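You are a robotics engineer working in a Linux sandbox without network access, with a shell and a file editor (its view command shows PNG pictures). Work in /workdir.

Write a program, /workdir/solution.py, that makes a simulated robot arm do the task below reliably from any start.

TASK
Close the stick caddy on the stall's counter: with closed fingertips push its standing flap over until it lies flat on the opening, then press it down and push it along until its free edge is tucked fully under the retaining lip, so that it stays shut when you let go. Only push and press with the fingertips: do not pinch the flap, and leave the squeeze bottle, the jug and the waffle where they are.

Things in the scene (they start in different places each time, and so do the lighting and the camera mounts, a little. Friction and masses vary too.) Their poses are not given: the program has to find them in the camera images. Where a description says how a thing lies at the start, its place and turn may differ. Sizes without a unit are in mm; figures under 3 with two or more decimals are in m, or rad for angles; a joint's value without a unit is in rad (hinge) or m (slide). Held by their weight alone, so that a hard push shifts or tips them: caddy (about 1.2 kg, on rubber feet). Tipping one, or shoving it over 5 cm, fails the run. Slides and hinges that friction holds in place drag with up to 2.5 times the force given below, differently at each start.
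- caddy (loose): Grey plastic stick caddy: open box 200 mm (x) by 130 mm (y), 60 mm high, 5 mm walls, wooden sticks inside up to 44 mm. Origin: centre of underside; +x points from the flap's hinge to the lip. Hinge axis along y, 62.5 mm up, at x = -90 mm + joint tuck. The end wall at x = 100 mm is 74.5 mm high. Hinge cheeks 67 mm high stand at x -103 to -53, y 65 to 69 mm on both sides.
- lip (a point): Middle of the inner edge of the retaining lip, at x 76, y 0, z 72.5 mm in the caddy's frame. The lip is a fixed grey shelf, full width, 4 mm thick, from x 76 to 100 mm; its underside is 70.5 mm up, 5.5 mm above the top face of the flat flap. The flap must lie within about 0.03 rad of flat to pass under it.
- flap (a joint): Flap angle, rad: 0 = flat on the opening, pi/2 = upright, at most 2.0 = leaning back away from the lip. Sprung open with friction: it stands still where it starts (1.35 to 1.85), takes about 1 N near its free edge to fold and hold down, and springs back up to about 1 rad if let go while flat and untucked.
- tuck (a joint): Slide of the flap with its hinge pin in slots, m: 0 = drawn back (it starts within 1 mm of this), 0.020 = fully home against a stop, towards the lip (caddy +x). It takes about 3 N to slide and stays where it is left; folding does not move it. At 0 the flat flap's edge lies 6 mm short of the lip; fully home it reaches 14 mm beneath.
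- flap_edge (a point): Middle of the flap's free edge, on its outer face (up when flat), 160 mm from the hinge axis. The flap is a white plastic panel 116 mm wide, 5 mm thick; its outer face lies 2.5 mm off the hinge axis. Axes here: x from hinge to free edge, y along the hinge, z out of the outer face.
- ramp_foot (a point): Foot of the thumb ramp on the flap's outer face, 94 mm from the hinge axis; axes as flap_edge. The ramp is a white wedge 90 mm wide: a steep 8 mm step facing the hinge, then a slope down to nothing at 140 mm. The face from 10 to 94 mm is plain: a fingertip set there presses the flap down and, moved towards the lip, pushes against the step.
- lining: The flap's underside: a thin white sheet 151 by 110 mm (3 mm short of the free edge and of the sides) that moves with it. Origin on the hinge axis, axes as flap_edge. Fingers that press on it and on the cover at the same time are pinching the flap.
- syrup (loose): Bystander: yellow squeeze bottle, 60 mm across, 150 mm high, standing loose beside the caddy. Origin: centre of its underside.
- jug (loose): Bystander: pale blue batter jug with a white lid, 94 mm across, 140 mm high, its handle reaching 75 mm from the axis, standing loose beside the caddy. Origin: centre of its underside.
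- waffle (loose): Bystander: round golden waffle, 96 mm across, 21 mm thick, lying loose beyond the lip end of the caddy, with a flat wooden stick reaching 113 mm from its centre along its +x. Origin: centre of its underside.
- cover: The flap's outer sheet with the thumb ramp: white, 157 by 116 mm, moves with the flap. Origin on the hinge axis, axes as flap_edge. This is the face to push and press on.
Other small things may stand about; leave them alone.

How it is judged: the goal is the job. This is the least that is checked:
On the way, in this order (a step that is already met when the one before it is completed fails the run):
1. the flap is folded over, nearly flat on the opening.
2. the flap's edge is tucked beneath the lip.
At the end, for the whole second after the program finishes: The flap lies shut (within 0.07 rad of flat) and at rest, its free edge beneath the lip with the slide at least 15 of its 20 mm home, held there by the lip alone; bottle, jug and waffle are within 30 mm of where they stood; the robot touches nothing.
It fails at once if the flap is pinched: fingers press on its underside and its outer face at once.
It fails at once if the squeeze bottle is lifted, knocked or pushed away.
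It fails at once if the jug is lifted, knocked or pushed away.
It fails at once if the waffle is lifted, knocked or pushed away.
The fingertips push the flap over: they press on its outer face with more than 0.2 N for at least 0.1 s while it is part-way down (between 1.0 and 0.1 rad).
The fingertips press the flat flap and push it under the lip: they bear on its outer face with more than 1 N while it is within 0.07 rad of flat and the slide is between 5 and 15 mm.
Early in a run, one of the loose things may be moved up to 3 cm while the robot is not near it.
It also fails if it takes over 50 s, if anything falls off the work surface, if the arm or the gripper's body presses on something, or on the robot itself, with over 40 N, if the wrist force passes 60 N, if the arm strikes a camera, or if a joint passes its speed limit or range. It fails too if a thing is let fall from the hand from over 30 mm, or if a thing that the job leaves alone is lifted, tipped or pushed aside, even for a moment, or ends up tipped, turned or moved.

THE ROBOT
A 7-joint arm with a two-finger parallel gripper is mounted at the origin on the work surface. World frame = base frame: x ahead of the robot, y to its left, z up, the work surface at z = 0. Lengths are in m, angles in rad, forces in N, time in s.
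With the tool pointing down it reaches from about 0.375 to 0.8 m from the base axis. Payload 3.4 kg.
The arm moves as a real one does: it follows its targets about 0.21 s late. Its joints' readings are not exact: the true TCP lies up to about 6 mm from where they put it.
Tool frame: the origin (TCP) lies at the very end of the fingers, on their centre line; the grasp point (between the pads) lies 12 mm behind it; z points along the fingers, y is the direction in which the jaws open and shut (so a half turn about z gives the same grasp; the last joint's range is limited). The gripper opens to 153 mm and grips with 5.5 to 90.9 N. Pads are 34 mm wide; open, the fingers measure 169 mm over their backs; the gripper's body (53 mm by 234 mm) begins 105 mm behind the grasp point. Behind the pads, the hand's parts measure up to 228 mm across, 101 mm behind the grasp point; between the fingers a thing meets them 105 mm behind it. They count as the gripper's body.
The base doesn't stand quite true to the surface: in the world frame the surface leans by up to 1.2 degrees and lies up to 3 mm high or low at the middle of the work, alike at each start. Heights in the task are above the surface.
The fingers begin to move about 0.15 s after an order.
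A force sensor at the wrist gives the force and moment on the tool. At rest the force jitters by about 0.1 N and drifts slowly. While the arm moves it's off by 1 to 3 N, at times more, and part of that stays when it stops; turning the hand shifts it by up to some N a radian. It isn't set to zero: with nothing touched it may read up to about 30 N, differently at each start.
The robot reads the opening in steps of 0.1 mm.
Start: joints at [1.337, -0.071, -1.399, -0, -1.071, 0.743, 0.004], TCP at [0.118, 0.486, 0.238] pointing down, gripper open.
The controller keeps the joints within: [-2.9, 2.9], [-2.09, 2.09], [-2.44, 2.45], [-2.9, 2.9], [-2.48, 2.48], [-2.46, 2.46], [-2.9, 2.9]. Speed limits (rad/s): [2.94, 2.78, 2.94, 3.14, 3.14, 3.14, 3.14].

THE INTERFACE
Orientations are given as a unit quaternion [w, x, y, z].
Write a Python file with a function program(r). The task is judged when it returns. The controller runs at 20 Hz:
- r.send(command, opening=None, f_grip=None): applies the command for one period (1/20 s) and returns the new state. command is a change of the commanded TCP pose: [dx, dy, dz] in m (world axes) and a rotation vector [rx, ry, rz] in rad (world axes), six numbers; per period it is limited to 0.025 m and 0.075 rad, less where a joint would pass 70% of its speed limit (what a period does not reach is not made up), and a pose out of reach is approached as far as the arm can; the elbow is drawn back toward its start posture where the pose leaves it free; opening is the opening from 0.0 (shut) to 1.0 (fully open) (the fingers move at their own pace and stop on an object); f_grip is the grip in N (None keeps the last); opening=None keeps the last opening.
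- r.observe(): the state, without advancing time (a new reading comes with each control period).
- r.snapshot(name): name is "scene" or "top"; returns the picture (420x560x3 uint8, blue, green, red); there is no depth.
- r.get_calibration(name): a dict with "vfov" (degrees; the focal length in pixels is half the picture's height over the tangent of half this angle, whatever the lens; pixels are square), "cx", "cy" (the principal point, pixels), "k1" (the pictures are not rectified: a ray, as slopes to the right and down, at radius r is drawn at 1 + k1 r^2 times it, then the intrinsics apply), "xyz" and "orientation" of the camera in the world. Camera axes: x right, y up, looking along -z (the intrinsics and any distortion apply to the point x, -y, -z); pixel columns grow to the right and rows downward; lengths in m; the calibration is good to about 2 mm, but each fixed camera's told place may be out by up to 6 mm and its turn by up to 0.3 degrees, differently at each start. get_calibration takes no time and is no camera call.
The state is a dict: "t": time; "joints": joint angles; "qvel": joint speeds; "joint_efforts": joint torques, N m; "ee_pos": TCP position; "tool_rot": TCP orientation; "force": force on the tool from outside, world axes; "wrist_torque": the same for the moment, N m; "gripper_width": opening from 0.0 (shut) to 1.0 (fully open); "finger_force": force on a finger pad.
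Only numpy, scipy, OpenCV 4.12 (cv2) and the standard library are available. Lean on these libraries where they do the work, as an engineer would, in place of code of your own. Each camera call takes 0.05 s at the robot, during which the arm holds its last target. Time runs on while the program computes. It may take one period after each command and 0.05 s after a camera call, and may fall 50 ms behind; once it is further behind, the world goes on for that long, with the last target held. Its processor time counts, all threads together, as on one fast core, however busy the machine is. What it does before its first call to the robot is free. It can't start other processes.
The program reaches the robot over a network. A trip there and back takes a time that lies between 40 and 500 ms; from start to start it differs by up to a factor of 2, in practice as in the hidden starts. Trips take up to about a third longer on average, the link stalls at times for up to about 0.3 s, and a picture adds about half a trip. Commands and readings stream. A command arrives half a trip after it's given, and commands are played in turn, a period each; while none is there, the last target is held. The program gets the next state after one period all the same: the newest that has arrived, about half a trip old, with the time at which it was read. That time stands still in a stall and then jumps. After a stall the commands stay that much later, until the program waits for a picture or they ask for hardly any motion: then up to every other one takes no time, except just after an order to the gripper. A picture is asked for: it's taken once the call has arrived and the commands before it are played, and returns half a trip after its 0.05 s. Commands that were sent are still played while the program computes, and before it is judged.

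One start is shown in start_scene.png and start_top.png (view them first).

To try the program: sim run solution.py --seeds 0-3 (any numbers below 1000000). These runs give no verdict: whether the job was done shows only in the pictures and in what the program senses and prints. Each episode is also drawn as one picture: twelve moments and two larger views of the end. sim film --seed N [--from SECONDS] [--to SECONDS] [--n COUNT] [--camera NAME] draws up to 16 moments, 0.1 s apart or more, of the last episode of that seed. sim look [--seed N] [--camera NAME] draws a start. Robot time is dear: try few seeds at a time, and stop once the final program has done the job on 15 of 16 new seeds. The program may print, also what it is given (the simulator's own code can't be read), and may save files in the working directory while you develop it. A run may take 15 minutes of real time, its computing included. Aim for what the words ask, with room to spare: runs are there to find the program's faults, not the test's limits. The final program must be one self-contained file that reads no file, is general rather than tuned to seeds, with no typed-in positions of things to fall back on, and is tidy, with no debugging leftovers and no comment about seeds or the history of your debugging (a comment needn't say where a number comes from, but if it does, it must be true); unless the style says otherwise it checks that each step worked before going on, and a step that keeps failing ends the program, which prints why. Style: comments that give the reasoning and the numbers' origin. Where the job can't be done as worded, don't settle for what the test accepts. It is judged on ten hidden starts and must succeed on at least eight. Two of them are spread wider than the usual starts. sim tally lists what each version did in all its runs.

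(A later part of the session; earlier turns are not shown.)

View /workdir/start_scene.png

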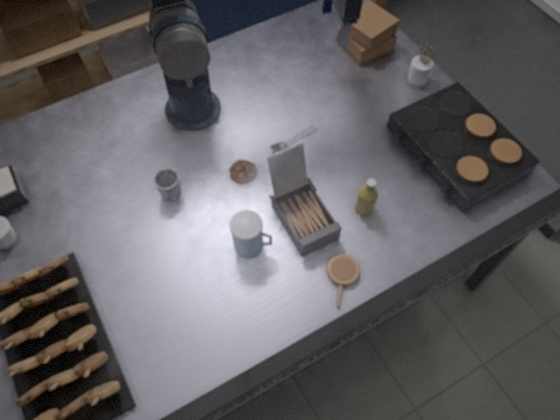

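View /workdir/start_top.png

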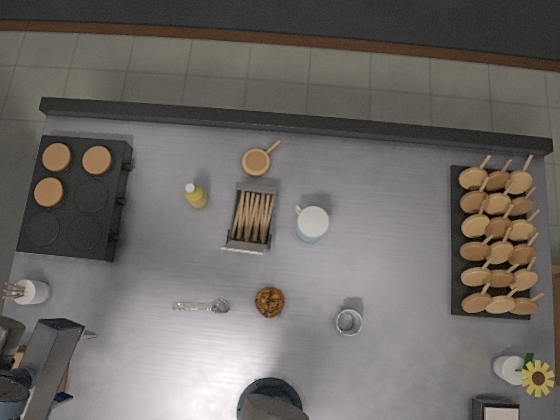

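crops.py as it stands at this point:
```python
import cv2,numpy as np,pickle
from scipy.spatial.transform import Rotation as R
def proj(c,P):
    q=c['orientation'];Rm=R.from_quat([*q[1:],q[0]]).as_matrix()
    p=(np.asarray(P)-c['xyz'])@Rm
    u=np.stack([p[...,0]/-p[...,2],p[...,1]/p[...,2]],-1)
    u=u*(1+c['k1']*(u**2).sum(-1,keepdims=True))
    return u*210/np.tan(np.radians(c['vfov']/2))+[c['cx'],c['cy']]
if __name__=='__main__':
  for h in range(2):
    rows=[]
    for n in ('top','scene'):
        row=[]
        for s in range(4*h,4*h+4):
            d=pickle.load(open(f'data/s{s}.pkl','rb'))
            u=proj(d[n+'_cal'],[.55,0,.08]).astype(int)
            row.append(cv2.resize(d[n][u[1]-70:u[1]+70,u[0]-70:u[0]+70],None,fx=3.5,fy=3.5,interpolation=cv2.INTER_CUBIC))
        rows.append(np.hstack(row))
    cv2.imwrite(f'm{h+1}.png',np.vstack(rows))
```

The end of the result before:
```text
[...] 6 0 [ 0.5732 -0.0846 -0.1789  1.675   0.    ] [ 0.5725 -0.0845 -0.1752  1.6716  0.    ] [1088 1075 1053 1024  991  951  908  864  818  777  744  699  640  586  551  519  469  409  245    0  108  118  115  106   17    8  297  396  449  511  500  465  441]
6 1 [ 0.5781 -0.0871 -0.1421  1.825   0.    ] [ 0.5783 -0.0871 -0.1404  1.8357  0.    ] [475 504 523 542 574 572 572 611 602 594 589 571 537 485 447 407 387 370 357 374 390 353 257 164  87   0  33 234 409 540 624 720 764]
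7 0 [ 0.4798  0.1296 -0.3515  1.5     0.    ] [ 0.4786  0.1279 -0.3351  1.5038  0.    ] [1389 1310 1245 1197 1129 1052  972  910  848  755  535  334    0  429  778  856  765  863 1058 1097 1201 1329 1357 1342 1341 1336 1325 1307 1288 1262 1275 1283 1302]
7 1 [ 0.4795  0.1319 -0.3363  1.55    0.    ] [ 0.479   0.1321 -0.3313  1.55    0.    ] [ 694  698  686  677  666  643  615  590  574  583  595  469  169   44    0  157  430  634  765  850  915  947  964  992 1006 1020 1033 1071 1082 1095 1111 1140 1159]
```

```bash
cd /workdir; cat > ex1.py <<'E'
import numpy as np, pickle
from scipy.spatial.transform import Rotation as R
def program(r):
    s=r.observe(); log=[]; pics=[]
    cp=s['ee_pos'].copy(); cr=R.from_quat(np.roll(s['tool_rot'],-1))
    def down(yaw,tilt=0): return R.from_euler('z',yaw)*R.from_euler('y',np.pi-tilt)
    def send(c):
        s=r.send(c,opening=0.0); log.append(dict(s,cp=cp.copy(),cr=cr.as_quat())); return s
    def go(p,rot,T,w=14):
        nonlocal cp,cr
        n=int(T*20);p0=cp.copy();rv=(rot*cr.inv()).as_rotvec();u=(1-np.cos(np.linspace(0,np.pi,n+1)))/2
        for d in np.diff(u):
            dp=(np.array(p)-p0)*d;cp=cp+dp;cr=R.from_rotvec(rv*d)*cr;send(np.r_[dp,rv*d])
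        for i in range(w): s=send(np.zeros(6))
        print(round(s['t'],2),cp.round(4),((s['ee_pos']-cp)*1e3).round(1),(R.from_quat(np.roll(s['tool_rot'],-1))*cr.inv()).as_rotvec().round(3),s['joints'].round(2),s['force'].round(1),round(s['gripper_width'],3))
        return s
    def snap(): pics.append({n:r.snapshot(n) for n in('top','scene')})
    def pol(rr,a,z): return [rr*np.cos(a),rr*np.sin(a),z]
    go(pol(.48,.9,.33),down(.9),1.6)
    go(pol(.45,.2,.33),down(-.4),2);snap()
    go(pol(.45,.8,.2),down(.8+1.57),2.5);snap()
    go(pol(.40,.8,.2),down(.8),2);snap()
    for rr in (.37,.34,.31,.28):
        s=go(pol(rr,.8,.2),down(.8),.8)
    cp=s['ee_pos'].copy(); cr=R.from_quat(np.roll(s['tool_rot'],-1))
    go(pol(.40,.8,.28),down(.8),1.2)
    for rr in (.35,.30):
        s=go(pol(rr,.8,.28),down(.8),.8)
    pickle.dump((log,pics),open('/workdir/ex1.pkl','wb'))
E
sim run ex1.py --seeds 7
```

```text
seed 7: ran (24.22 s)
  peaks (forces smoothed over 0.04 s; joint_speed as a share of its limit): {'wrist_N': 0.74, 'joint_speed': 0.38}
  printed:
    2.27 [0.2984 0.376  0.33  ] [-0.3  0.6  0.5] [ 0.001 -0.001  0.001] [ 0.9  -0.09 -1.23  0.   -1.11  0.89  0.  ] [  3.2 -11.5   1.2] 0.003
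    4.97 [0.441  0.0894 0.33  ] [0.  0.6 0.7] [-0.001 -0.001  0.001] [ 0.21 -0.18 -1.3  -0.   -1.15  0.86  0.61] [  3.3 -12.    1.6] 0.003
    8.46 [0.3135 0.3228 0.2   ] [0.1 0.3 0.7] [ 0.001  0.001 -0.135] [ 0.8  -0.22 -1.6   0.   -1.13  0.64 -1.43] [  3.4 -11.8   1.2] 0.003
    11.37 [0.2787 0.2869 0.2   ] [0.1 0.5 0.6] [ 0.001 -0.001 -0.134] [ 0.81 -0.36 -1.71 -0.   -1.2   0.6   0.14] [  3.6 -11.9   1.3] 0.003
    13.43 [0.2578 0.2654 0.2   ] [0.2 0.5 0.6] [ 0.001 -0.001 -0.134] [ 0.81 -0.45 -1.77 -0.   -1.25  0.58  0.14] [  3.6 -12.1   1.4] 0.003
    14.93 [0.2369 0.2439 0.2   ] [0.1 0.4 0.6] [ 0.001 -0.001 -0.134] [ 0.81 -0.54 -1.82 -0.   -1.3   0.56  0.14] [  3.5 -12.    1.3] 0.003
    16.43 [0.216  0.2224 0.2   ] [0.2 0.4 0.6] [ 0.001 -0.001 -0.134] [ 0.81 -0.64 -1.88 -0.   -1.35  0.55  0.14] [  3.5 -11.9   1.3] 0.003
    17.93 [0.1951 0.2009 0.2   ] [0.2 0.4 0.6] [ 0.001 -0.001 -0.134] [ 0.81 -0.73 -1.92 -0.   -1.41  0.53  0.14] [  3.7 -11.7   1.2] 0.003
    19.83 [0.2787 0.2869 0.28  ] [-0.3 -0.2 -0. ] [ 0. -0. -0.] [ 0.8  -0.34 -1.53  0.   -1.23  0.72  0.  ] [  3.3 -11.6   1.2] 0.003
    21.33 [0.2438 0.2511 0.28  ] [ 0.1  0.1 -0. ] [ 0.  0. -0.] [ 0.81 -0.48 -1.62  0.   -1.31  0.7   0.01] [  3.3 -11.9   1.4] 0.003
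    22.83 [0.209  0.2152 0.28  ] [ 0.   0.1 -0. ] [0. 0. 0.] [ 0.81 -0.62 -1.7   0.   -1.39  0.68  0.01] [  3.7 -11.7   1.4] 0.003
seed 7 drawn, picture: /workdir/pics/film_9_7.png
1 run
```

```bash
cd /workdir; cat > a1.py <<'E'
import pickle,cv2,numpy as np
from crops import proj
log,pics=pickle.load(open('ex1.pkl','rb'));d=pickle.load(open('data/s7.pkl','rb'))
P=[[0.441,0.0894,0.33],[0.3135,0.3228,0.2],[0.2787,0.2869,0.2]]
rows=[]
for n in('top','scene'):
    row=[]
    for p,im in zip(P,pics):
        I=cv2.copyMakeBorder(im[n],100,100,100,100,0);u=proj(d[n+'_cal'],p).astype(int)+100
        c=cv2.resize(I[u[1]-100:u[1]+60,u[0]-80:u[0]+80],None,fx=4,fy=4,interpolation=cv2.INTER_CUBIC);cv2.circle(c,(322,402),3,(0,0,255));row.append(c)
    rows.append(np.hstack(row))
cv2.imwrite('m1.png',np.vstack(rows))
for i in range(40,110,3): l=log[i];print(round(l['t'],2),(l['ee_pos']-l['cp']).round(3),l['force'].round(1))
E
python3 a1.py
```

View /workdir/m1.png

View /workdir/pics/film_9_7.png

```text
2.02 [-0.001  0.001  0.   ] [  3.7 -11.7   1.2]
2.17 [-0.001  0.001  0.   ] [  3.4 -11.6   1.1]
2.33 [-0.     0.001  0.001] [  3.4 -11.5   1.2]
2.48 [-0.003  0.007  0.001] [  3.3 -11.4   1.3]
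2.62 [-0.009  0.019  0.001] [  3.2 -11.8   1.8]
2.77 [-0.015  0.03   0.001] [  4.2 -11.6   1.4]
2.92 [-0.02   0.041  0.001] [  1.9 -11.4   1.5]
3.08 [-0.024  0.049  0.001] [  4.7 -11.9   0. ]
3.23 [-0.026  0.055  0.001] [  3.  -12.    1.8]
3.38 [-0.028  0.058  0.001] [  3.8 -11.9   3. ]
3.52 [-0.027  0.057  0.001] [  3.7 -11.7   2.3]
3.67 [-0.026  0.054  0.001] [  3.9 -12.1   0.6]
3.83 [-0.023  0.047  0.001] [  3.3 -11.9   1.5]
3.98 [-0.019  0.038  0.001] [  4.3 -13.4   1.2]
4.12 [-0.013  0.026  0.001] [  2.3 -14.9   0.8]
4.28 [-0.007  0.013  0.001] [  3.9 -13.    0.9]
4.42 [-0.002  0.005  0.001] [  4.4 -13.1   1.7]
4.58 [-0.001  0.002  0.001] [  3.2 -11.9   1.6]
4.72 [-0.     0.001  0.001] [  3.4 -12.    1.7]
4.88 [-0.     0.001  0.001] [  3.1 -12.    1.5]
5.31 [0.    0.    0.001] [  3.2 -12.1   1.5]
5.46 [ 0.002 -0.003  0.003] [  3.4 -12.    1.6]
5.61 [ 0.006 -0.01   0.006] [  3.4 -12.4   0.7]
5.76 [ 0.009 -0.016  0.01 ] [  2.8 -12.5   1.7]
```

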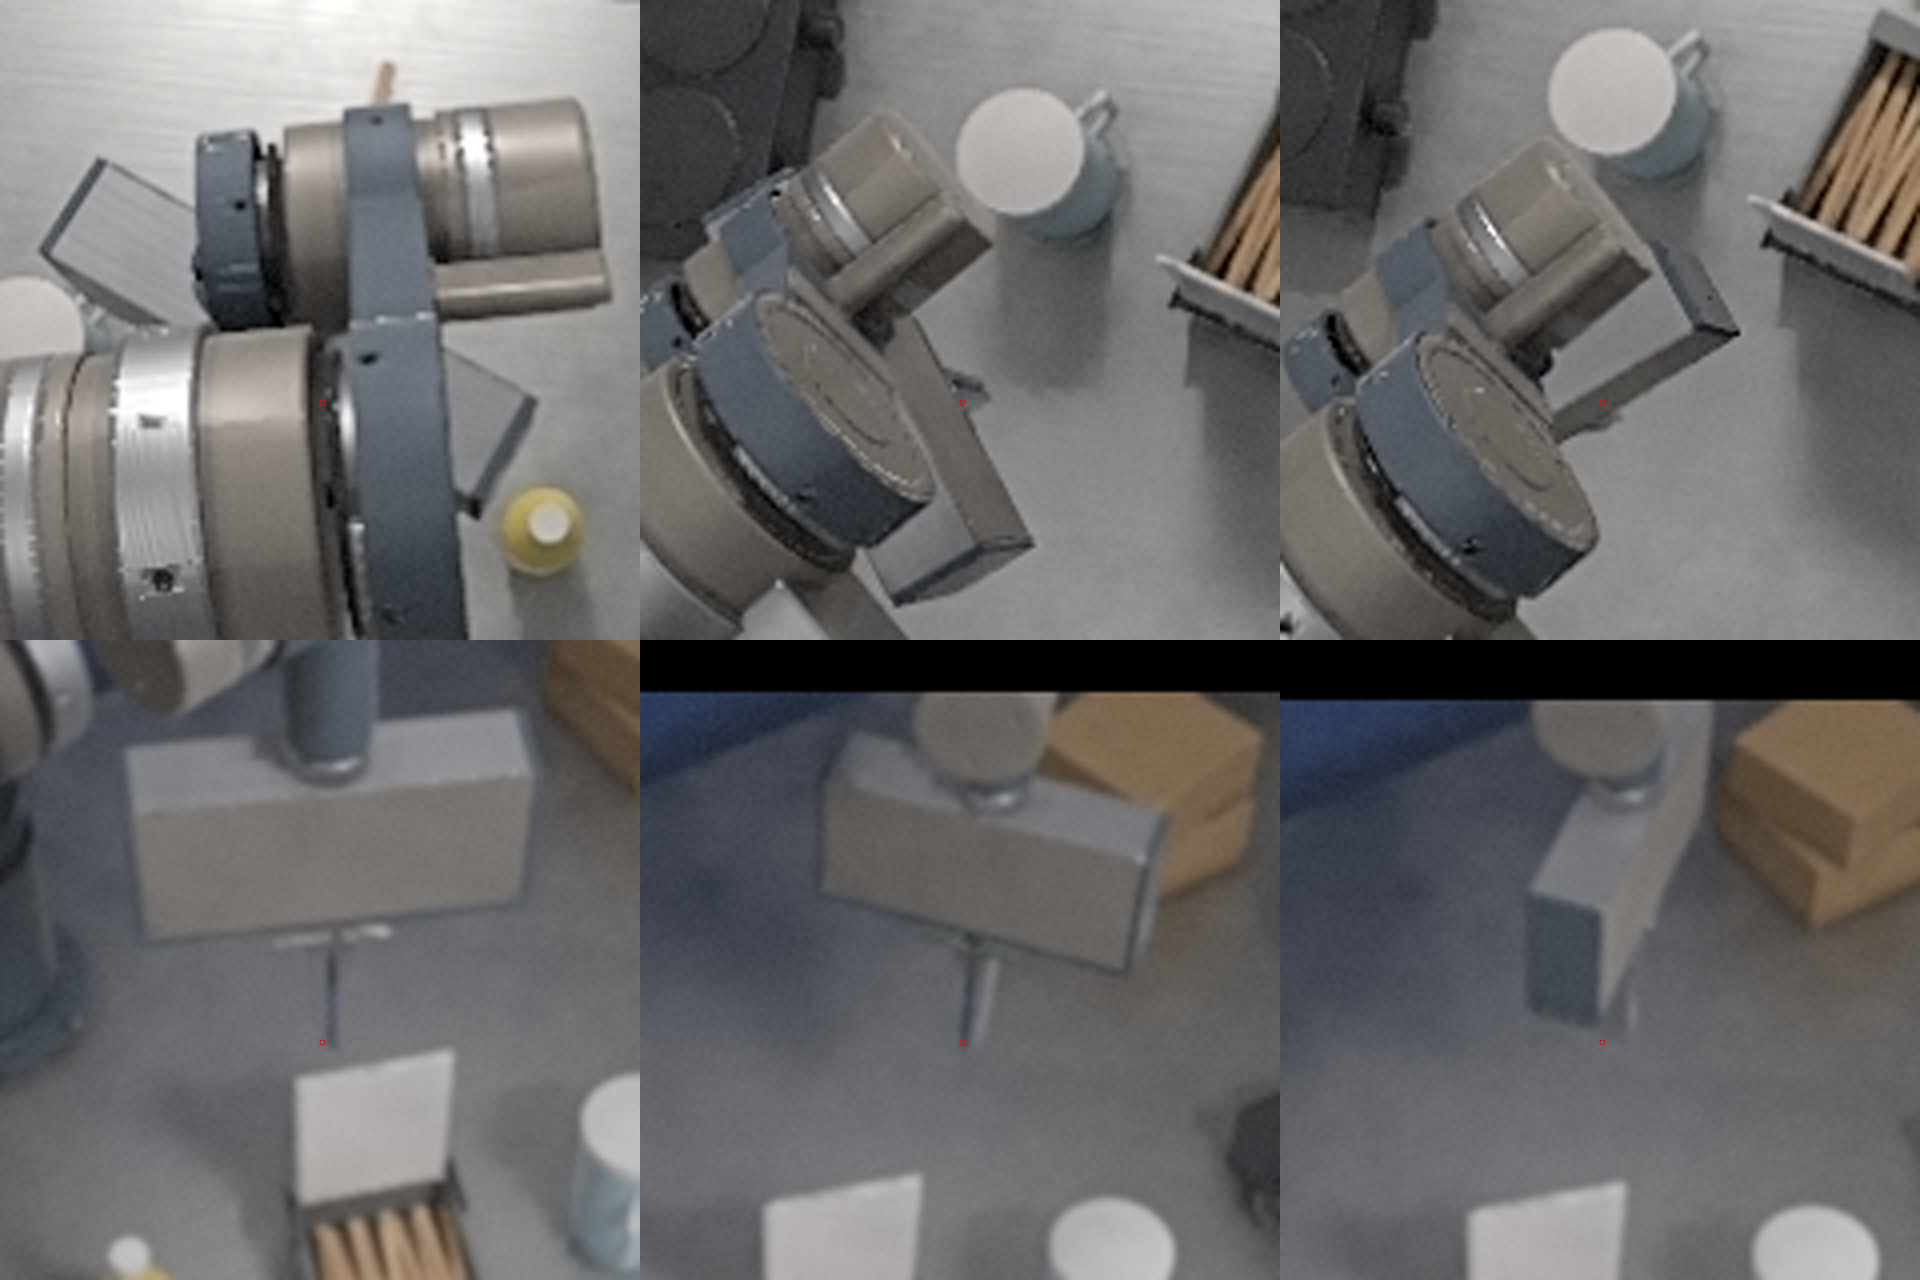

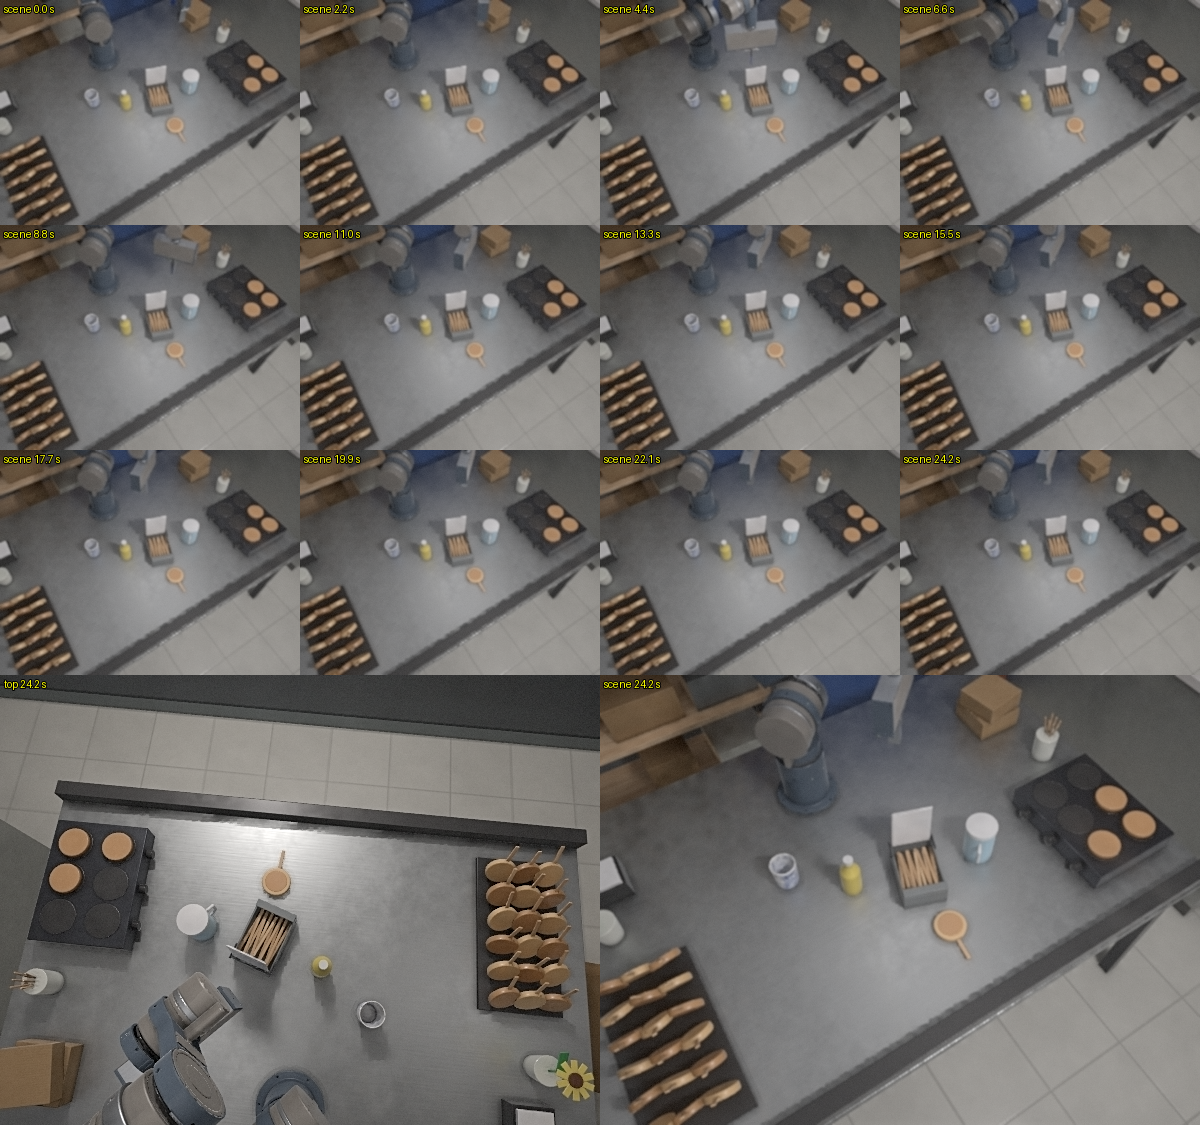

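```bash
cd /workdir; cat vis.py > ex2.py; cat >> ex2.py <<'E'
import pickle
R=Rotation
def program(r):
    s=r.observe(); log=[]; pics=[]; ph=['']
    cp=s['ee_pos'].copy(); cr=R.from_quat(np.roll(s['tool_rot'],-1))
    def down(yaw,tilt=0): return R.from_euler('z',yaw)*R.from_euler('y',np.pi-tilt)
    def send(d,rv=np.zeros(3)):
        nonlocal cp,cr,s
        cp=cp+d;cr=R.from_rotvec(rv)*cr
        s=r.send(np.r_[d,rv],opening=0.0,f_grip=40); log.append(dict(s,cp=cp.copy(),ph=ph[0])); return s
    def wait(n): return np.mean([send(np.zeros(3))['force'] for i in range(n)][-4:],0)
    def go(p,rot,T,w=10):
        n=int(T*20);p0=cp.copy();rv=(rot*cr.inv()).as_rotvec();u=(1-np.cos(np.linspace(0,np.pi,n+1)))/2
        for d in np.diff(u): send((np.array(p)-p0)*d,rv*d)
        if w: return wait(w)
    def snap():
        pics.append({n:(r.snapshot(n),r.get_calibration(n)) for n in('top','scene')}); return [View(*v) for v in pics[-1].values()]
    V=snap();sc,p=find_sticks(V);S=[];C=0;A=np.arange(1.2,2.01,.025);Fs=[]
    for v in V:
        st=np.r_[p,1.6,0];f=CaddyFit(v,st,(1.2,2.0));st=f.refine(st,[0,1,2]);Fs.append(f);S.append(st)
        C=C+np.array([f.cost(np.r_[st[:3],a,0]) for a in A])
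    st=np.mean([f.refine(np.r_[x[:3],A[C.argmin()],0],[0,1,2,3]) for f,x in zip(Fs,S)],0);print(st)
    rot=down(st[2]);ex=np.array([np.cos(st[2]),np.sin(st[2]),0]);ez=np.array([0,0,1.])
    W=lambda x,z: to_world(st,[x-.017,0,z])
    xb=min(flap_point(st[3]+.05,.16,.0025)[0],flap_point(st[3],.12,.01)[0])-.025
    home=cp+[0.15,-.05,.07];go(home,cr,1.2,0);go(W(xb,.29),rot,3);snap()
    ph[0]='down';f0=go(W(xb,.192),rot,1.2,14)
    ph[0]='fold';go(W(*flap_point(1.35,.133,.004)),rot,1.2,0)
    for u in (1-np.cos(np.linspace(0,np.pi,70)))/2:
        send(W(*flap_point(1.35-u*1.15,.133-u*.061,.0025))-cp)
    wait(14);ph[0]='press'
    for i in range(200):
        send(-ez*.00015)
        if (s['force']-f0)[2]>6: break
    ph[0]='hold';f=wait(20);snap();ph[0]='push'
    for i in range(260):
        send(ex*.0002-ez*np.clip((7-(s['force']-f0)[2])*5e-6,-5e-5,5e-5))
        if -(s['force']-f0)@ex>16: break
    ph[0]='hold2';wait(14);snap();ph[0]='up'
    go(cp-ex*.003+ez*.003,rot,.5,0);go(cp+ez*.22,rot,1.5);go(home,down(.8),2.5);snap()
    pickle.dump((log,pics,st,f0),open('/workdir/ex2.pkl','wb'))
E
sim run ex2.py --seeds 2
cat > a2.py <<'E'
import pickle,numpy as np
log,pics,st,f0=pickle.load(open('ex2.pkl','rb'))
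c,s=np.cos(st[2]),np.sin(st[2]);M=np.array([[c,s,0],[-s,c,0],[0,0,1]]);o=np.r_[st[:2],0]
np.set_printoptions(suppress=True)
for l in [l for l in log if l['ph']][::4]:
    print(l['ph'],round(l['t'],2),(M@(l['cp']-o)*1e3+[107,0,0]).round(1),(M@(l['ee_pos']-o)*1e3+[107,0,0]).round(1),(M@(l['force']-f0)).round(1))
E
python3 a2.py
```

```text
seed 2: ran (43.03 s, 0.68 s of it while the program computed)
  peaks (forces smoothed over 0.04 s; joint_speed as a share of its limit): {'wrist_N': 15.11, 'joint_speed': 0.22}
  printed:
    [ 0.53975227  0.04314605 -0.50087784  1.63907433  0.        ]
seed 2 drawn, picture: /workdir/pics/film_10_2.png
1 run
down 5.97 [-46.4  -0.  289.6] [-46.5   0.5 290.7] [-0.1 -0.   0.3]
down 6.17 [-46.4  -0.  279.9] [-46.2   0.8 290.5] [-0.1  0.2  0.8]
down 6.38 [-46.4  -0.  259.8] [-45.9   1.  283.1] [-0.2  0.4  0.3]
down 6.57 [-46.4  -0.  234.6] [-46.4   0.5 266.3] [ 0.9  0.5 -0.1]
down 6.78 [-46.4  -0.  211.2] [-46.6   0.3 242.1] [ 0.2  0.9 -0.2]
down 6.97 [-46.4  -0.  195.7] [-46.7   0.2 218.6] [-0.  -0.7 -0.4]
down 7.17 [-46.4  -0.  192. ] [-46.7   0.1 201.9] [0.5 0.4 0. ]
down 7.38 [-46.4  -0.  192. ] [-46.5   0.4 194.5] [-0.2  0.1  0.1]
down 7.58 [-46.4  -0.  192. ] [-46.    0.8 193.7] [0.1 0.1 0.2]
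down 7.78 [-46.4  -0.  192. ] [-46.3   0.6 193. ] [-0.1  0.1 -0.1]
fold 7.97 [-43.6  -0.  192. ] [-46.3   0.5 192.8] [ 0.1 -0.   0.1]
fold 8.17 [-32.4  -0.  192.2] [-44.4   0.6 192.7] [ 0.1 -0.3  0.1]
fold 8.37 [-15.2  -0.  192.5] [-35.7   0.6 192.9] [-0.4 -0.2  0.2]
fold 8.57 [  3.1   0.  192.8] [-19.8   0.5 193.1] [ 0.4 -0.4 -0.8]
fold 8.78 [ 17.8   0.  193. ] [ -2.2   0.5 193.4] [-0.  -0.4  0.2]
fold 8.97 [ 24.9   0.  193.1] [ 13.1   0.4 193.5] [ 0.1 -0.1 -0. ]
fold 9.18 [ 27.    0.  192.6] [ 22.2   0.4 193.7] [ 0.   0.  -0.4]
fold 9.37 [ 29.2   0.  191.1] [ 25.7   0.4 193.4] [-0.4  0.2  0. ]
fold 9.57 [ 33.4   0.  188. ] [ 28.3   0.5 192.4] [ 0.  -0.4  0.6]
fold 9.77 [ 39.2   0.  183.3] [ 31.7   0.2 189.8] [-0.1 -0.1  0.6]
fold 9.97 [ 46.1  -0.  176.9] [ 37.5   0.3 185.2] [ 0.2 -0.4  1.3]
fold 10.18 [ 53.3  -0.  168.8] [ 44.1   0.4 179.4] [-0.1 -0.   1. ]
fold 10.37 [ 60.3  -0.  159.3] [ 50.9   0.4 172.1] [-0.  -0.4  1.1]
fold 10.57 [ 66.3  -0.  148.7] [ 58.3   0.7 163.7] [-0.   0.1  0.8]
fold 10.78 [ 71.    0.  137.4] [ 64.6   0.6 152.7] [0.4 0.2 1.3]
fold 10.97 [ 74.1  -0.  126.1] [ 69.5   0.5 141.5] [0.3 0.4 1.8]
fold 11.17 [ 75.7   0.  115.4] [ 73.    0.5 130.7] [-0.2  0.3  1.7]
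fold 11.38 [ 75.9   0.  105.6] [ 75.1   0.5 119.3] [ 1.  -0.8  1.6]
fold 11.57 [75.1 -0.  97.2] [ 75.3   0.3 109.2] [0.2 0.  0.1]
fold 11.78 [73.8 -0.  90.3] [ 75.3   0.3 100.4] [0.7 0.2 1.8]
fold 11.97 [72.3  0.  85.2] [74.5  0.2 93.4] [0.9 0.4 2.1]
fold 12.18 [71.   0.  81.6] [72.8  0.4 87.6] [0.8 0.3 1.3]
fold 12.38 [70.3 -0.  79.7] [71.4  0.5 83.5] [0.9 0.1 1.7]
fold 12.57 [70.1  0.  79.3] [70.4  0.5 81. ] [1.2 0.1 1.6]
fold 12.78 [70.1  0.  79.3] [70.   0.4 79.9] [1.1 0.1 1.8]
fold 12.97 [70.1  0.  79.3] [70.   0.5 79.9] [ 0.8 -0.2  1.6]
fold 13.17 [70.1  0.  79.3] [69.9  0.4 79.9] [ 0.8 -0.1  1.6]
press 13.38 [70.1  0.  78.8] [69.9  0.5 79.9] [ 0.7 -0.1  1.4]
press 13.57 [70.1  0.  78.2] [70.   0.5 79.7] [ 0.6 -0.4  1.7]
press 13.78 [70.1  0.  77.6] [70.1  0.5 79.3] [ 1.  -0.2  1.9]
press 13.97 [70.1  0.  77. ] [70.1  0.6 78.8] [ 1.2 -0.4  1.9]
press 14.18 [70.1  0.  76.4] [70.1  0.6 78. ] [ 1.4 -0.   2. ]
press 14.38 [70.1  0.  75.8] [70.1  0.6 77.3] [1.5 0.  1.9]
press 14.57 [70.1  0.  75.2] [70.   0.5 76.7] [1.2 0.2 2. ]
press 14.78 [70.1  0.  74.6] [70.1  0.5 76.1] [1.2 0.4 2.1]
press 14.97 [70.1  0.  74. ] [70.   0.4 75.5] [1.2 0.  2. ]
press 15.18 [70.1  0.  73.4] [70.   0.4 74.8] [0.9 0.4 1.8]
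press 15.38 [70.1  0.  72.8] [70.   0.5 74.3] [1.1 0.4 2.1]
press 15.57 [70.1  0.  72.2] [70.   0.4 73.6] [1.  0.3 2.3]
press 15.78 [70.1  0.  71.6] [70.   0.5 73. ] [1.3 0.4 2.1]
press 15.97 [70.1  0.  71. ] [70.1  0.4 72.4] [1.3 0.3 2.1]
press 16.18 [70.1  0.  70.4] [70.   0.4 71.9] [1.1 0.2 2.2]
press 16.38 [70.1  0.  69.8] [70.   0.4 71.2] [1.5 0.2 2. ]
press 16.57 [70.1  0.  69.2] [70.   0.4 70.6] [1.6 0.2 2.1]
press 16.77 [70.1  0.  68.6] [70.   0.4 70. ] [1.4 0.  2. ]
press 16.98 [70.1  0.  68. ] [70.1  0.4 69.5] [1.7 0.  2. ]
press 17.18 [70.1  0.  67.4] [70.   0.4 68.9] [ 1.4 -0.1  1.9]
press 17.38 [70.1  0.  66.8] [70.   0.4 68.2] [1.4 0.3 2.1]
press 17.57 [70.1  0.  66.2] [70.   0.4 67.6] [1.7 0.3 1.8]
press 17.77 [70.1  0.  65.6] [70.1  0.4 67.1] [ 1.7 -0.   1.8]
press 17.98 [70.1  0.  65. ] [70.   0.4 66.5] [ 1.5 -0.   2.1]
press 18.17 [70.1  0.  64.4] [70.   0.4 65.9] [1.9 0.2 2.1]
press 18.38 [70.1  0.  63.8] [70.   0.4 65.2] [1.8 0.3 2.2]
press 18.57 [70.1  0.  63.2] [70.   0.4 64.7] [1.6 0.5 1.9]
press 18.77 [70.1  0.  62.6] [70.1  0.4 64.1] [2.  0.4 2.2]
press 18.97 [70.1  0.  62. ] [70.1  0.4 63.5] [1.7 0.6 2.1]
press 19.18 [70.1  0.  61.4] [70.   0.4 62.9] [1.4 0.4 2.1]
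press 19.38 [70.1  0.  60.8] [70.1  0.4 62.5] [1.7 0.5 1.9]
press 19.57 [70.1  0.  60.2] [70.   0.4 61.8] [1.8 0.4 1.8]
press 19.77 [70.1  0.  59.6] [70.   0.4 61.2] [2.1 0.3 2.2]
press 19.98 [70.1  0.  59. ] [70.   0.4 60.6] [2.  0.2 2.1]
press 20.17 [70.1  0.  58.4] [70.1  0.5 60. ] [2.1 0.1 2. ]
press 20.38 [70.1  0.  57.8] [70.1  0.5 59.5] [2.2 0.2 2.7]
press 20.57 [70.1  0.  57.2] [70.1  0.5 59.1] [ 1.7 -0.1  6.2]
hold 20.77 [70.1  0.  57.2] [70.1  0.5 58.8] [ 0.8 -0.2  9.6]
hold 20.98 [70.1  0.  57.2] [70.1  0.5 58.7] [ 0.6 -0.4 10.7]
hold 21.18 [70.1  0.  57.2] [70.2  0.5 58.7] [ 0.5 -0.4 11. ]
hold 21.37 [70.1  0.  57.2] [70.2  0.5 58.7] [ 0.4 -0.5 10.8]
hold 21.57 [70.1  0.  57.2] [70.2  0.5 58.7] [ 0.4 -0.5 10.9]
push 22.1 [70.9 -0.  57.3] [70.2  0.5 58.7] [ 0.4 -0.6 11.4]
push 22.3 [71.7 -0.  57.4] [70.2  0.6 58.4] [-1.1 -1.  14.9]
push 22.49 [72.5 -0.  57.6] [70.2  0.6 58.3] [-2.1 -1.5 14.7]
push 22.7 [73.3 -0.  57.7] [70.3  0.6 58.3] [-3.5 -1.1 14.8]
push 22.9 [74.1 -0.  57.9] [71.   0.5 58.4] [-3.5 -1.  13.8]
push 23.1 [74.9 -0.  58. ] [71.7  0.5 58.5] [-3.5 -0.7 13.2]
push 23.3 [75.7 -0.  58.1] [72.5  0.5 58.5] [-3.6 -0.6 12.6]
push 23.5 [76.5 -0.  58.2] [73.3  0.5 58.6] [-3.7 -0.7 12.2]
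push 23.7 [77.3 -0.  58.3] [74.   0.5 58.6] [-3.5 -0.4 11.6]
push 23.89 [78.1 -0.  58.4] [74.7  0.5 58.7] [-3.5 -0.4 11.2]
push 24.1 [78.9 -0.  58.5] [75.6  0.5 58.7] [-3.4 -0.2 10.6]
push 24.24 [79.7 -0.  58.6] [76.1  0.5 58.7] [-3.4 -0.  10.5]
push 24.5 [80.5 -0.  58.6] [77.   0.5 58.8] [-3.3 -0.2  9.9]
push 24.7 [81.3 -0.  58.7] [77.8  0.5 58.8] [-3.2 -0.2  9.3]
push 24.9 [82.1 -0.  58.7] [78.5  0.5 58.8] [-3.4  0.1  9.4]
push 25.1 [82.9 -0.  58.8] [79.3  0.5 58.8] [-3.2  0.   9.1]
push 25.29 [83.7 -0.  58.8] [80.1  0.6 58.9] [-3.5  0.2  8.5]
push 25.5 [84.5 -0.  58.8] [80.9  0.6 58.9] [-3.8  0.   8.7]
push 25.7 [85.3 -0.  58.9] [81.7  0.6 58.9] [-3.6  0.1  8.7]
push 25.9 [86.1 -0.  58.9] [82.5  0.6 58.9] [-3.3  0.1  8.4]
push 26.09 [86.9 -0.  58.9] [83.2  0.6 58.9] [-3.3  0.1  8.4]
push 26.3 [87.7 -0.  58.9] [84.1  0.6 59. ] [-3.5  0.2  8.1]
push 26.5 [88.5 -0.  59. ] [84.9  0.6 59. ] [-3.5  0.3  7.9]
push 26.7 [89.3 -0.  59. ] [85.6  0.6 59. ] [-3.5  0.1  7.6]
push 26.9 [90.1 -0.  59. ] [86.4  0.6 59. ] [-3.4  0.1  7.9]
push 27.09 [90.9 -0.  59. ] [87.2  0.6 59. ] [-3.5  0.2  7.7]
push 27.3 [91.7 -0.  59. ] [88.1  0.6 59. ] [-3.5  0.4  7.7]
push 27.5 [92.5 -0.  59. ] [88.8  0.6 59. ] [-3.4  0.4  7.6]
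push 27.7 [93.3 -0.  59.1] [89.5  0.6 59. ] [-4.   0.5  7.9]
push 27.9 [94.1 -0.  59.1] [89.6  0.6 58.9] [-5.8  0.9  8.8]
push 28.1 [94.9 -0.  59.1] [89.7  0.5 58.9] [-7.7  1.4  9.5]
push 28.3 [95.7 -0.  59.2] [90.   0.5 58.8] [-7.9  0.8  9.8]
push 28.5 [96.5 -0.  59.2] [90.8  0.4 58.8] [-7.8  0.8  9.5]
push 28.7 [97.3 -0.  59.3] [91.5  0.4 58.8] [-7.4  0.4  9.3]
push 28.9 [98.1 -0.  59.3] [92.4  0.4 58.9] [-7.8  0.4  9.1]
push 29.1 [98.9 -0.  59.4] [93.1  0.3 58.9] [-7.4  0.2  8.8]
push 29.3 [99.7 -0.  59.4] [93.9  0.3 58.9] [-7.5 -0.1  8.5]
push 29.5 [100.5  -0.   59.4] [94.6  0.3 58.9] [-7.3  0.1  8.8]
push 29.7 [101.3  -0.   59.5] [95.4  0.3 58.9] [-7.6  0.1  8.3]
push 29.89 [102.1  -0.   59.5] [96.2  0.3 59. ] [-7.8 -0.4  8.1]
push 30.1 [102.9  -0.   59.5] [97.1  0.3 59. ] [-7.5 -0.2  7.8]
push 30.3 [103.7  -0.   59.5] [97.8  0.2 59. ] [-7.8  0.3  7.9]
push 30.5 [104.5  -0.   59.5] [98.6  0.3 59. ] [-7.4 -0.2  7.9]
push 30.7 [105.3  -0.   59.6] [99.4  0.3 59. ] [-7.7 -0.3  7.7]
push 30.9 [106.1  -0.   59.6] [100.2   0.3  59. ] [-7.3 -0.3  7.8]
push 31.09 [106.9  -0.   59.6] [101.    0.3  59. ] [-7.3 -0.2  7.6]
push 31.3 [107.7  -0.   59.6] [101.7   0.3  59. ] [-7.3 -0.1  7.7]
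push 31.5 [108.5  -0.   59.6] [102.5   0.3  59. ] [-7.5 -0.   7.4]
push 31.7 [109.3  -0.   59.6] [103.4   0.3  59. ] [-7.4  0.1  7.5]
push 31.9 [110.1  -0.   59.6] [104.2   0.3  59. ] [-7.3  0.1  7.2]
push 32.1 [110.9  -0.   59.6] [105.    0.3  59. ] [-7.2 -0.1  6.8]
push 32.3 [111.7  -0.   59.6] [105.9   0.3  59. ] [-6.9  0.2  6.8]
push 32.48 [112.5  -0.   59.6] [106.6   0.3  59. ] [-7.  -0.1  6.9]
push 32.7 [113.3  -0.   59.6] [107.5   0.3  59. ] [-7.1 -0.3  6.8]
push 32.9 [114.1  -0.   59.6] [108.3   0.4  59. ] [-7.  -0.2  6.5]
push 33.1 [114.9  -0.   59.6] [109.1   0.4  59. ] [-7.  -0.2  6.5]
push 33.3 [115.7  -0.   59.6] [109.9   0.4  59. ] [-6.7 -0.2  6.5]
push 33.5 [116.5  -0.   59.6] [110.7   0.4  59. ] [-6.9 -0.3  6.8]
push 33.7 [117.3  -0.   59.6] [111.6   0.4  59. ] [-6.9 -0.2  6.7]
push 33.9 [118.1  -0.   59.6] [112.4   0.4  58.9] [-6.7 -0.3  6.5]
push 34.1 [118.9  -0.   59.6] [113.2   0.4  58.9] [-6.3  0.2  6.7]
push 34.3 [119.7  -0.   59.6] [114.    0.4  58.9] [-6.2 -0.   6.5]
push 34.47 [120.5  -0.   59.5] [114.7   0.4  59. ] [-6.3  0.   6.3]
push 34.7 [121.3  -0.   59.5] [115.5   0.4  58.9] [-6.5 -0.1  6.1]
push 34.89 [122.1  -0.   59.5] [116.1   0.4  58.9] [-6.5 -0.2  6.4]
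hold2 35.1 [122.1  -0.   59.5] [116.9   0.4  58.9] [-6.5 -0.2  6.3]
hold2 35.3 [122.1  -0.   59.5] [117.4   0.4  58.9] [-7.1  0.1  6.4]
hold2 35.5 [122.1  -0.   59.5] [117.4   0.4  58.9] [-7.1  0.2  6.5]
up 35.99 [121.8  -0.   59.8] [117.5   0.4  58.9] [-7.   0.1  6.5]
up 36.19 [120.1  -0.   61.5] [117.4   0.4  58.9] [-7.1  0.1  6.6]
up 36.39 [119.1  -0.   62.5] [119.1   0.6  60.4] [-0.5  0.2  0.4]
up 36.59 [119.1  -0.   72. ] [119.4   0.5  62.8] [0.  0.4 0.8]
up 36.79 [119.1  -0.   98.9] [118.   -0.4  68.9] [ 0.   0.8 -0.7]
up 36.99 [119.1  -0.  138.5] [118.9   0.3  92.4] [-0.2  1.2 -0.5]
up 37.19 [119.1  -0.  184. ] [119.6   0.8 128.7] [ 0.7 -0.9 -0.9]
up 37.39 [119.1  -0.  227.5] [120.1   1.1 172.3] [-1.3  1.2 -0.1]
up 37.59 [119.1  -0.  261.5] [120.5   1.4 216.4] [ 0.9 -0.6  1. ]
up 37.79 [119.1  -0.  280.1] [120.7   1.5 254. ] [0.1 0.8 0.9]
up 37.99 [119.1  -0.  282.5] [120.3   1.2 276.1] [-0.  -0.2  1.6]
up 38.19 [119.1  -0.  282.5] [118.9   0.3 281. ] [-0.   0.2 -0.3]
up 38.39 [119.1  -0.  282.5] [118.5   0.1 282. ] [ 0.1  0.  -0. ]
up 38.59 [112.2   3.4 282.9] [118.7   0.3 282.7] [0.2 0.  0.2]
up 38.79 [ 91.9  13.2 284.1] [113.8   2.8 283.3] [ 0.3  0.3 -0.4]
up 38.99 [ 59.6  28.9 285.9] [ 96.9  11.1 284.3] [ 0.6 -0.5 -0.8]
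up 39.19 [ 17.1  49.5 288.4] [ 68.1  25.4 286.2] [-0.   0.1 -0.1]
up 39.39 [-32.7  73.8 291.3] [ 28.9  44.7 288.6] [-0.3  0.1  0.8]
up 39.59 [-86.7 100.  294.4] [-18.3  67.9 291.3] [-0.1 -1.6 -0.9]
up 39.79 [-141.7  126.7  297.5] [-70.7  93.5 294.4] [0.5 1.1 1.9]
up 39.99 [-194.   152.2  300.6] [-124.8  120.2  297.5] [-1.   0.3  0.2]
up 40.19 [-240.5  174.8  303.2] [-178.   144.9  300.3] [ 0.1 -0.5 -0.1]
up 40.38 [-278.2  193.1  305.4] [-224.3  167.2  303.2] [ 0.4  0.7 -0.7]
up 40.59 [-304.7  206.   306.9] [-265.6  186.9  305.5] [ 0.9  0.4 -1. ]
up 40.79 [-318.4  212.6  307.7] [-293.9  200.3  307.1] [-0.2  0.7  0.8]
up 40.99 [-320.1  213.5  307.8] [-311.9  209.8  308.1] [0.  0.7 0.9]
up 41.19 [-320.1  213.5  307.8] [-318.2  212.9  308.3] [-0.1 -0.1  0.4]
up 41.39 [-320.1  213.5  307.8] [-319.2  213.5  308.4] [ 0.3  0.1 -0. ]
```

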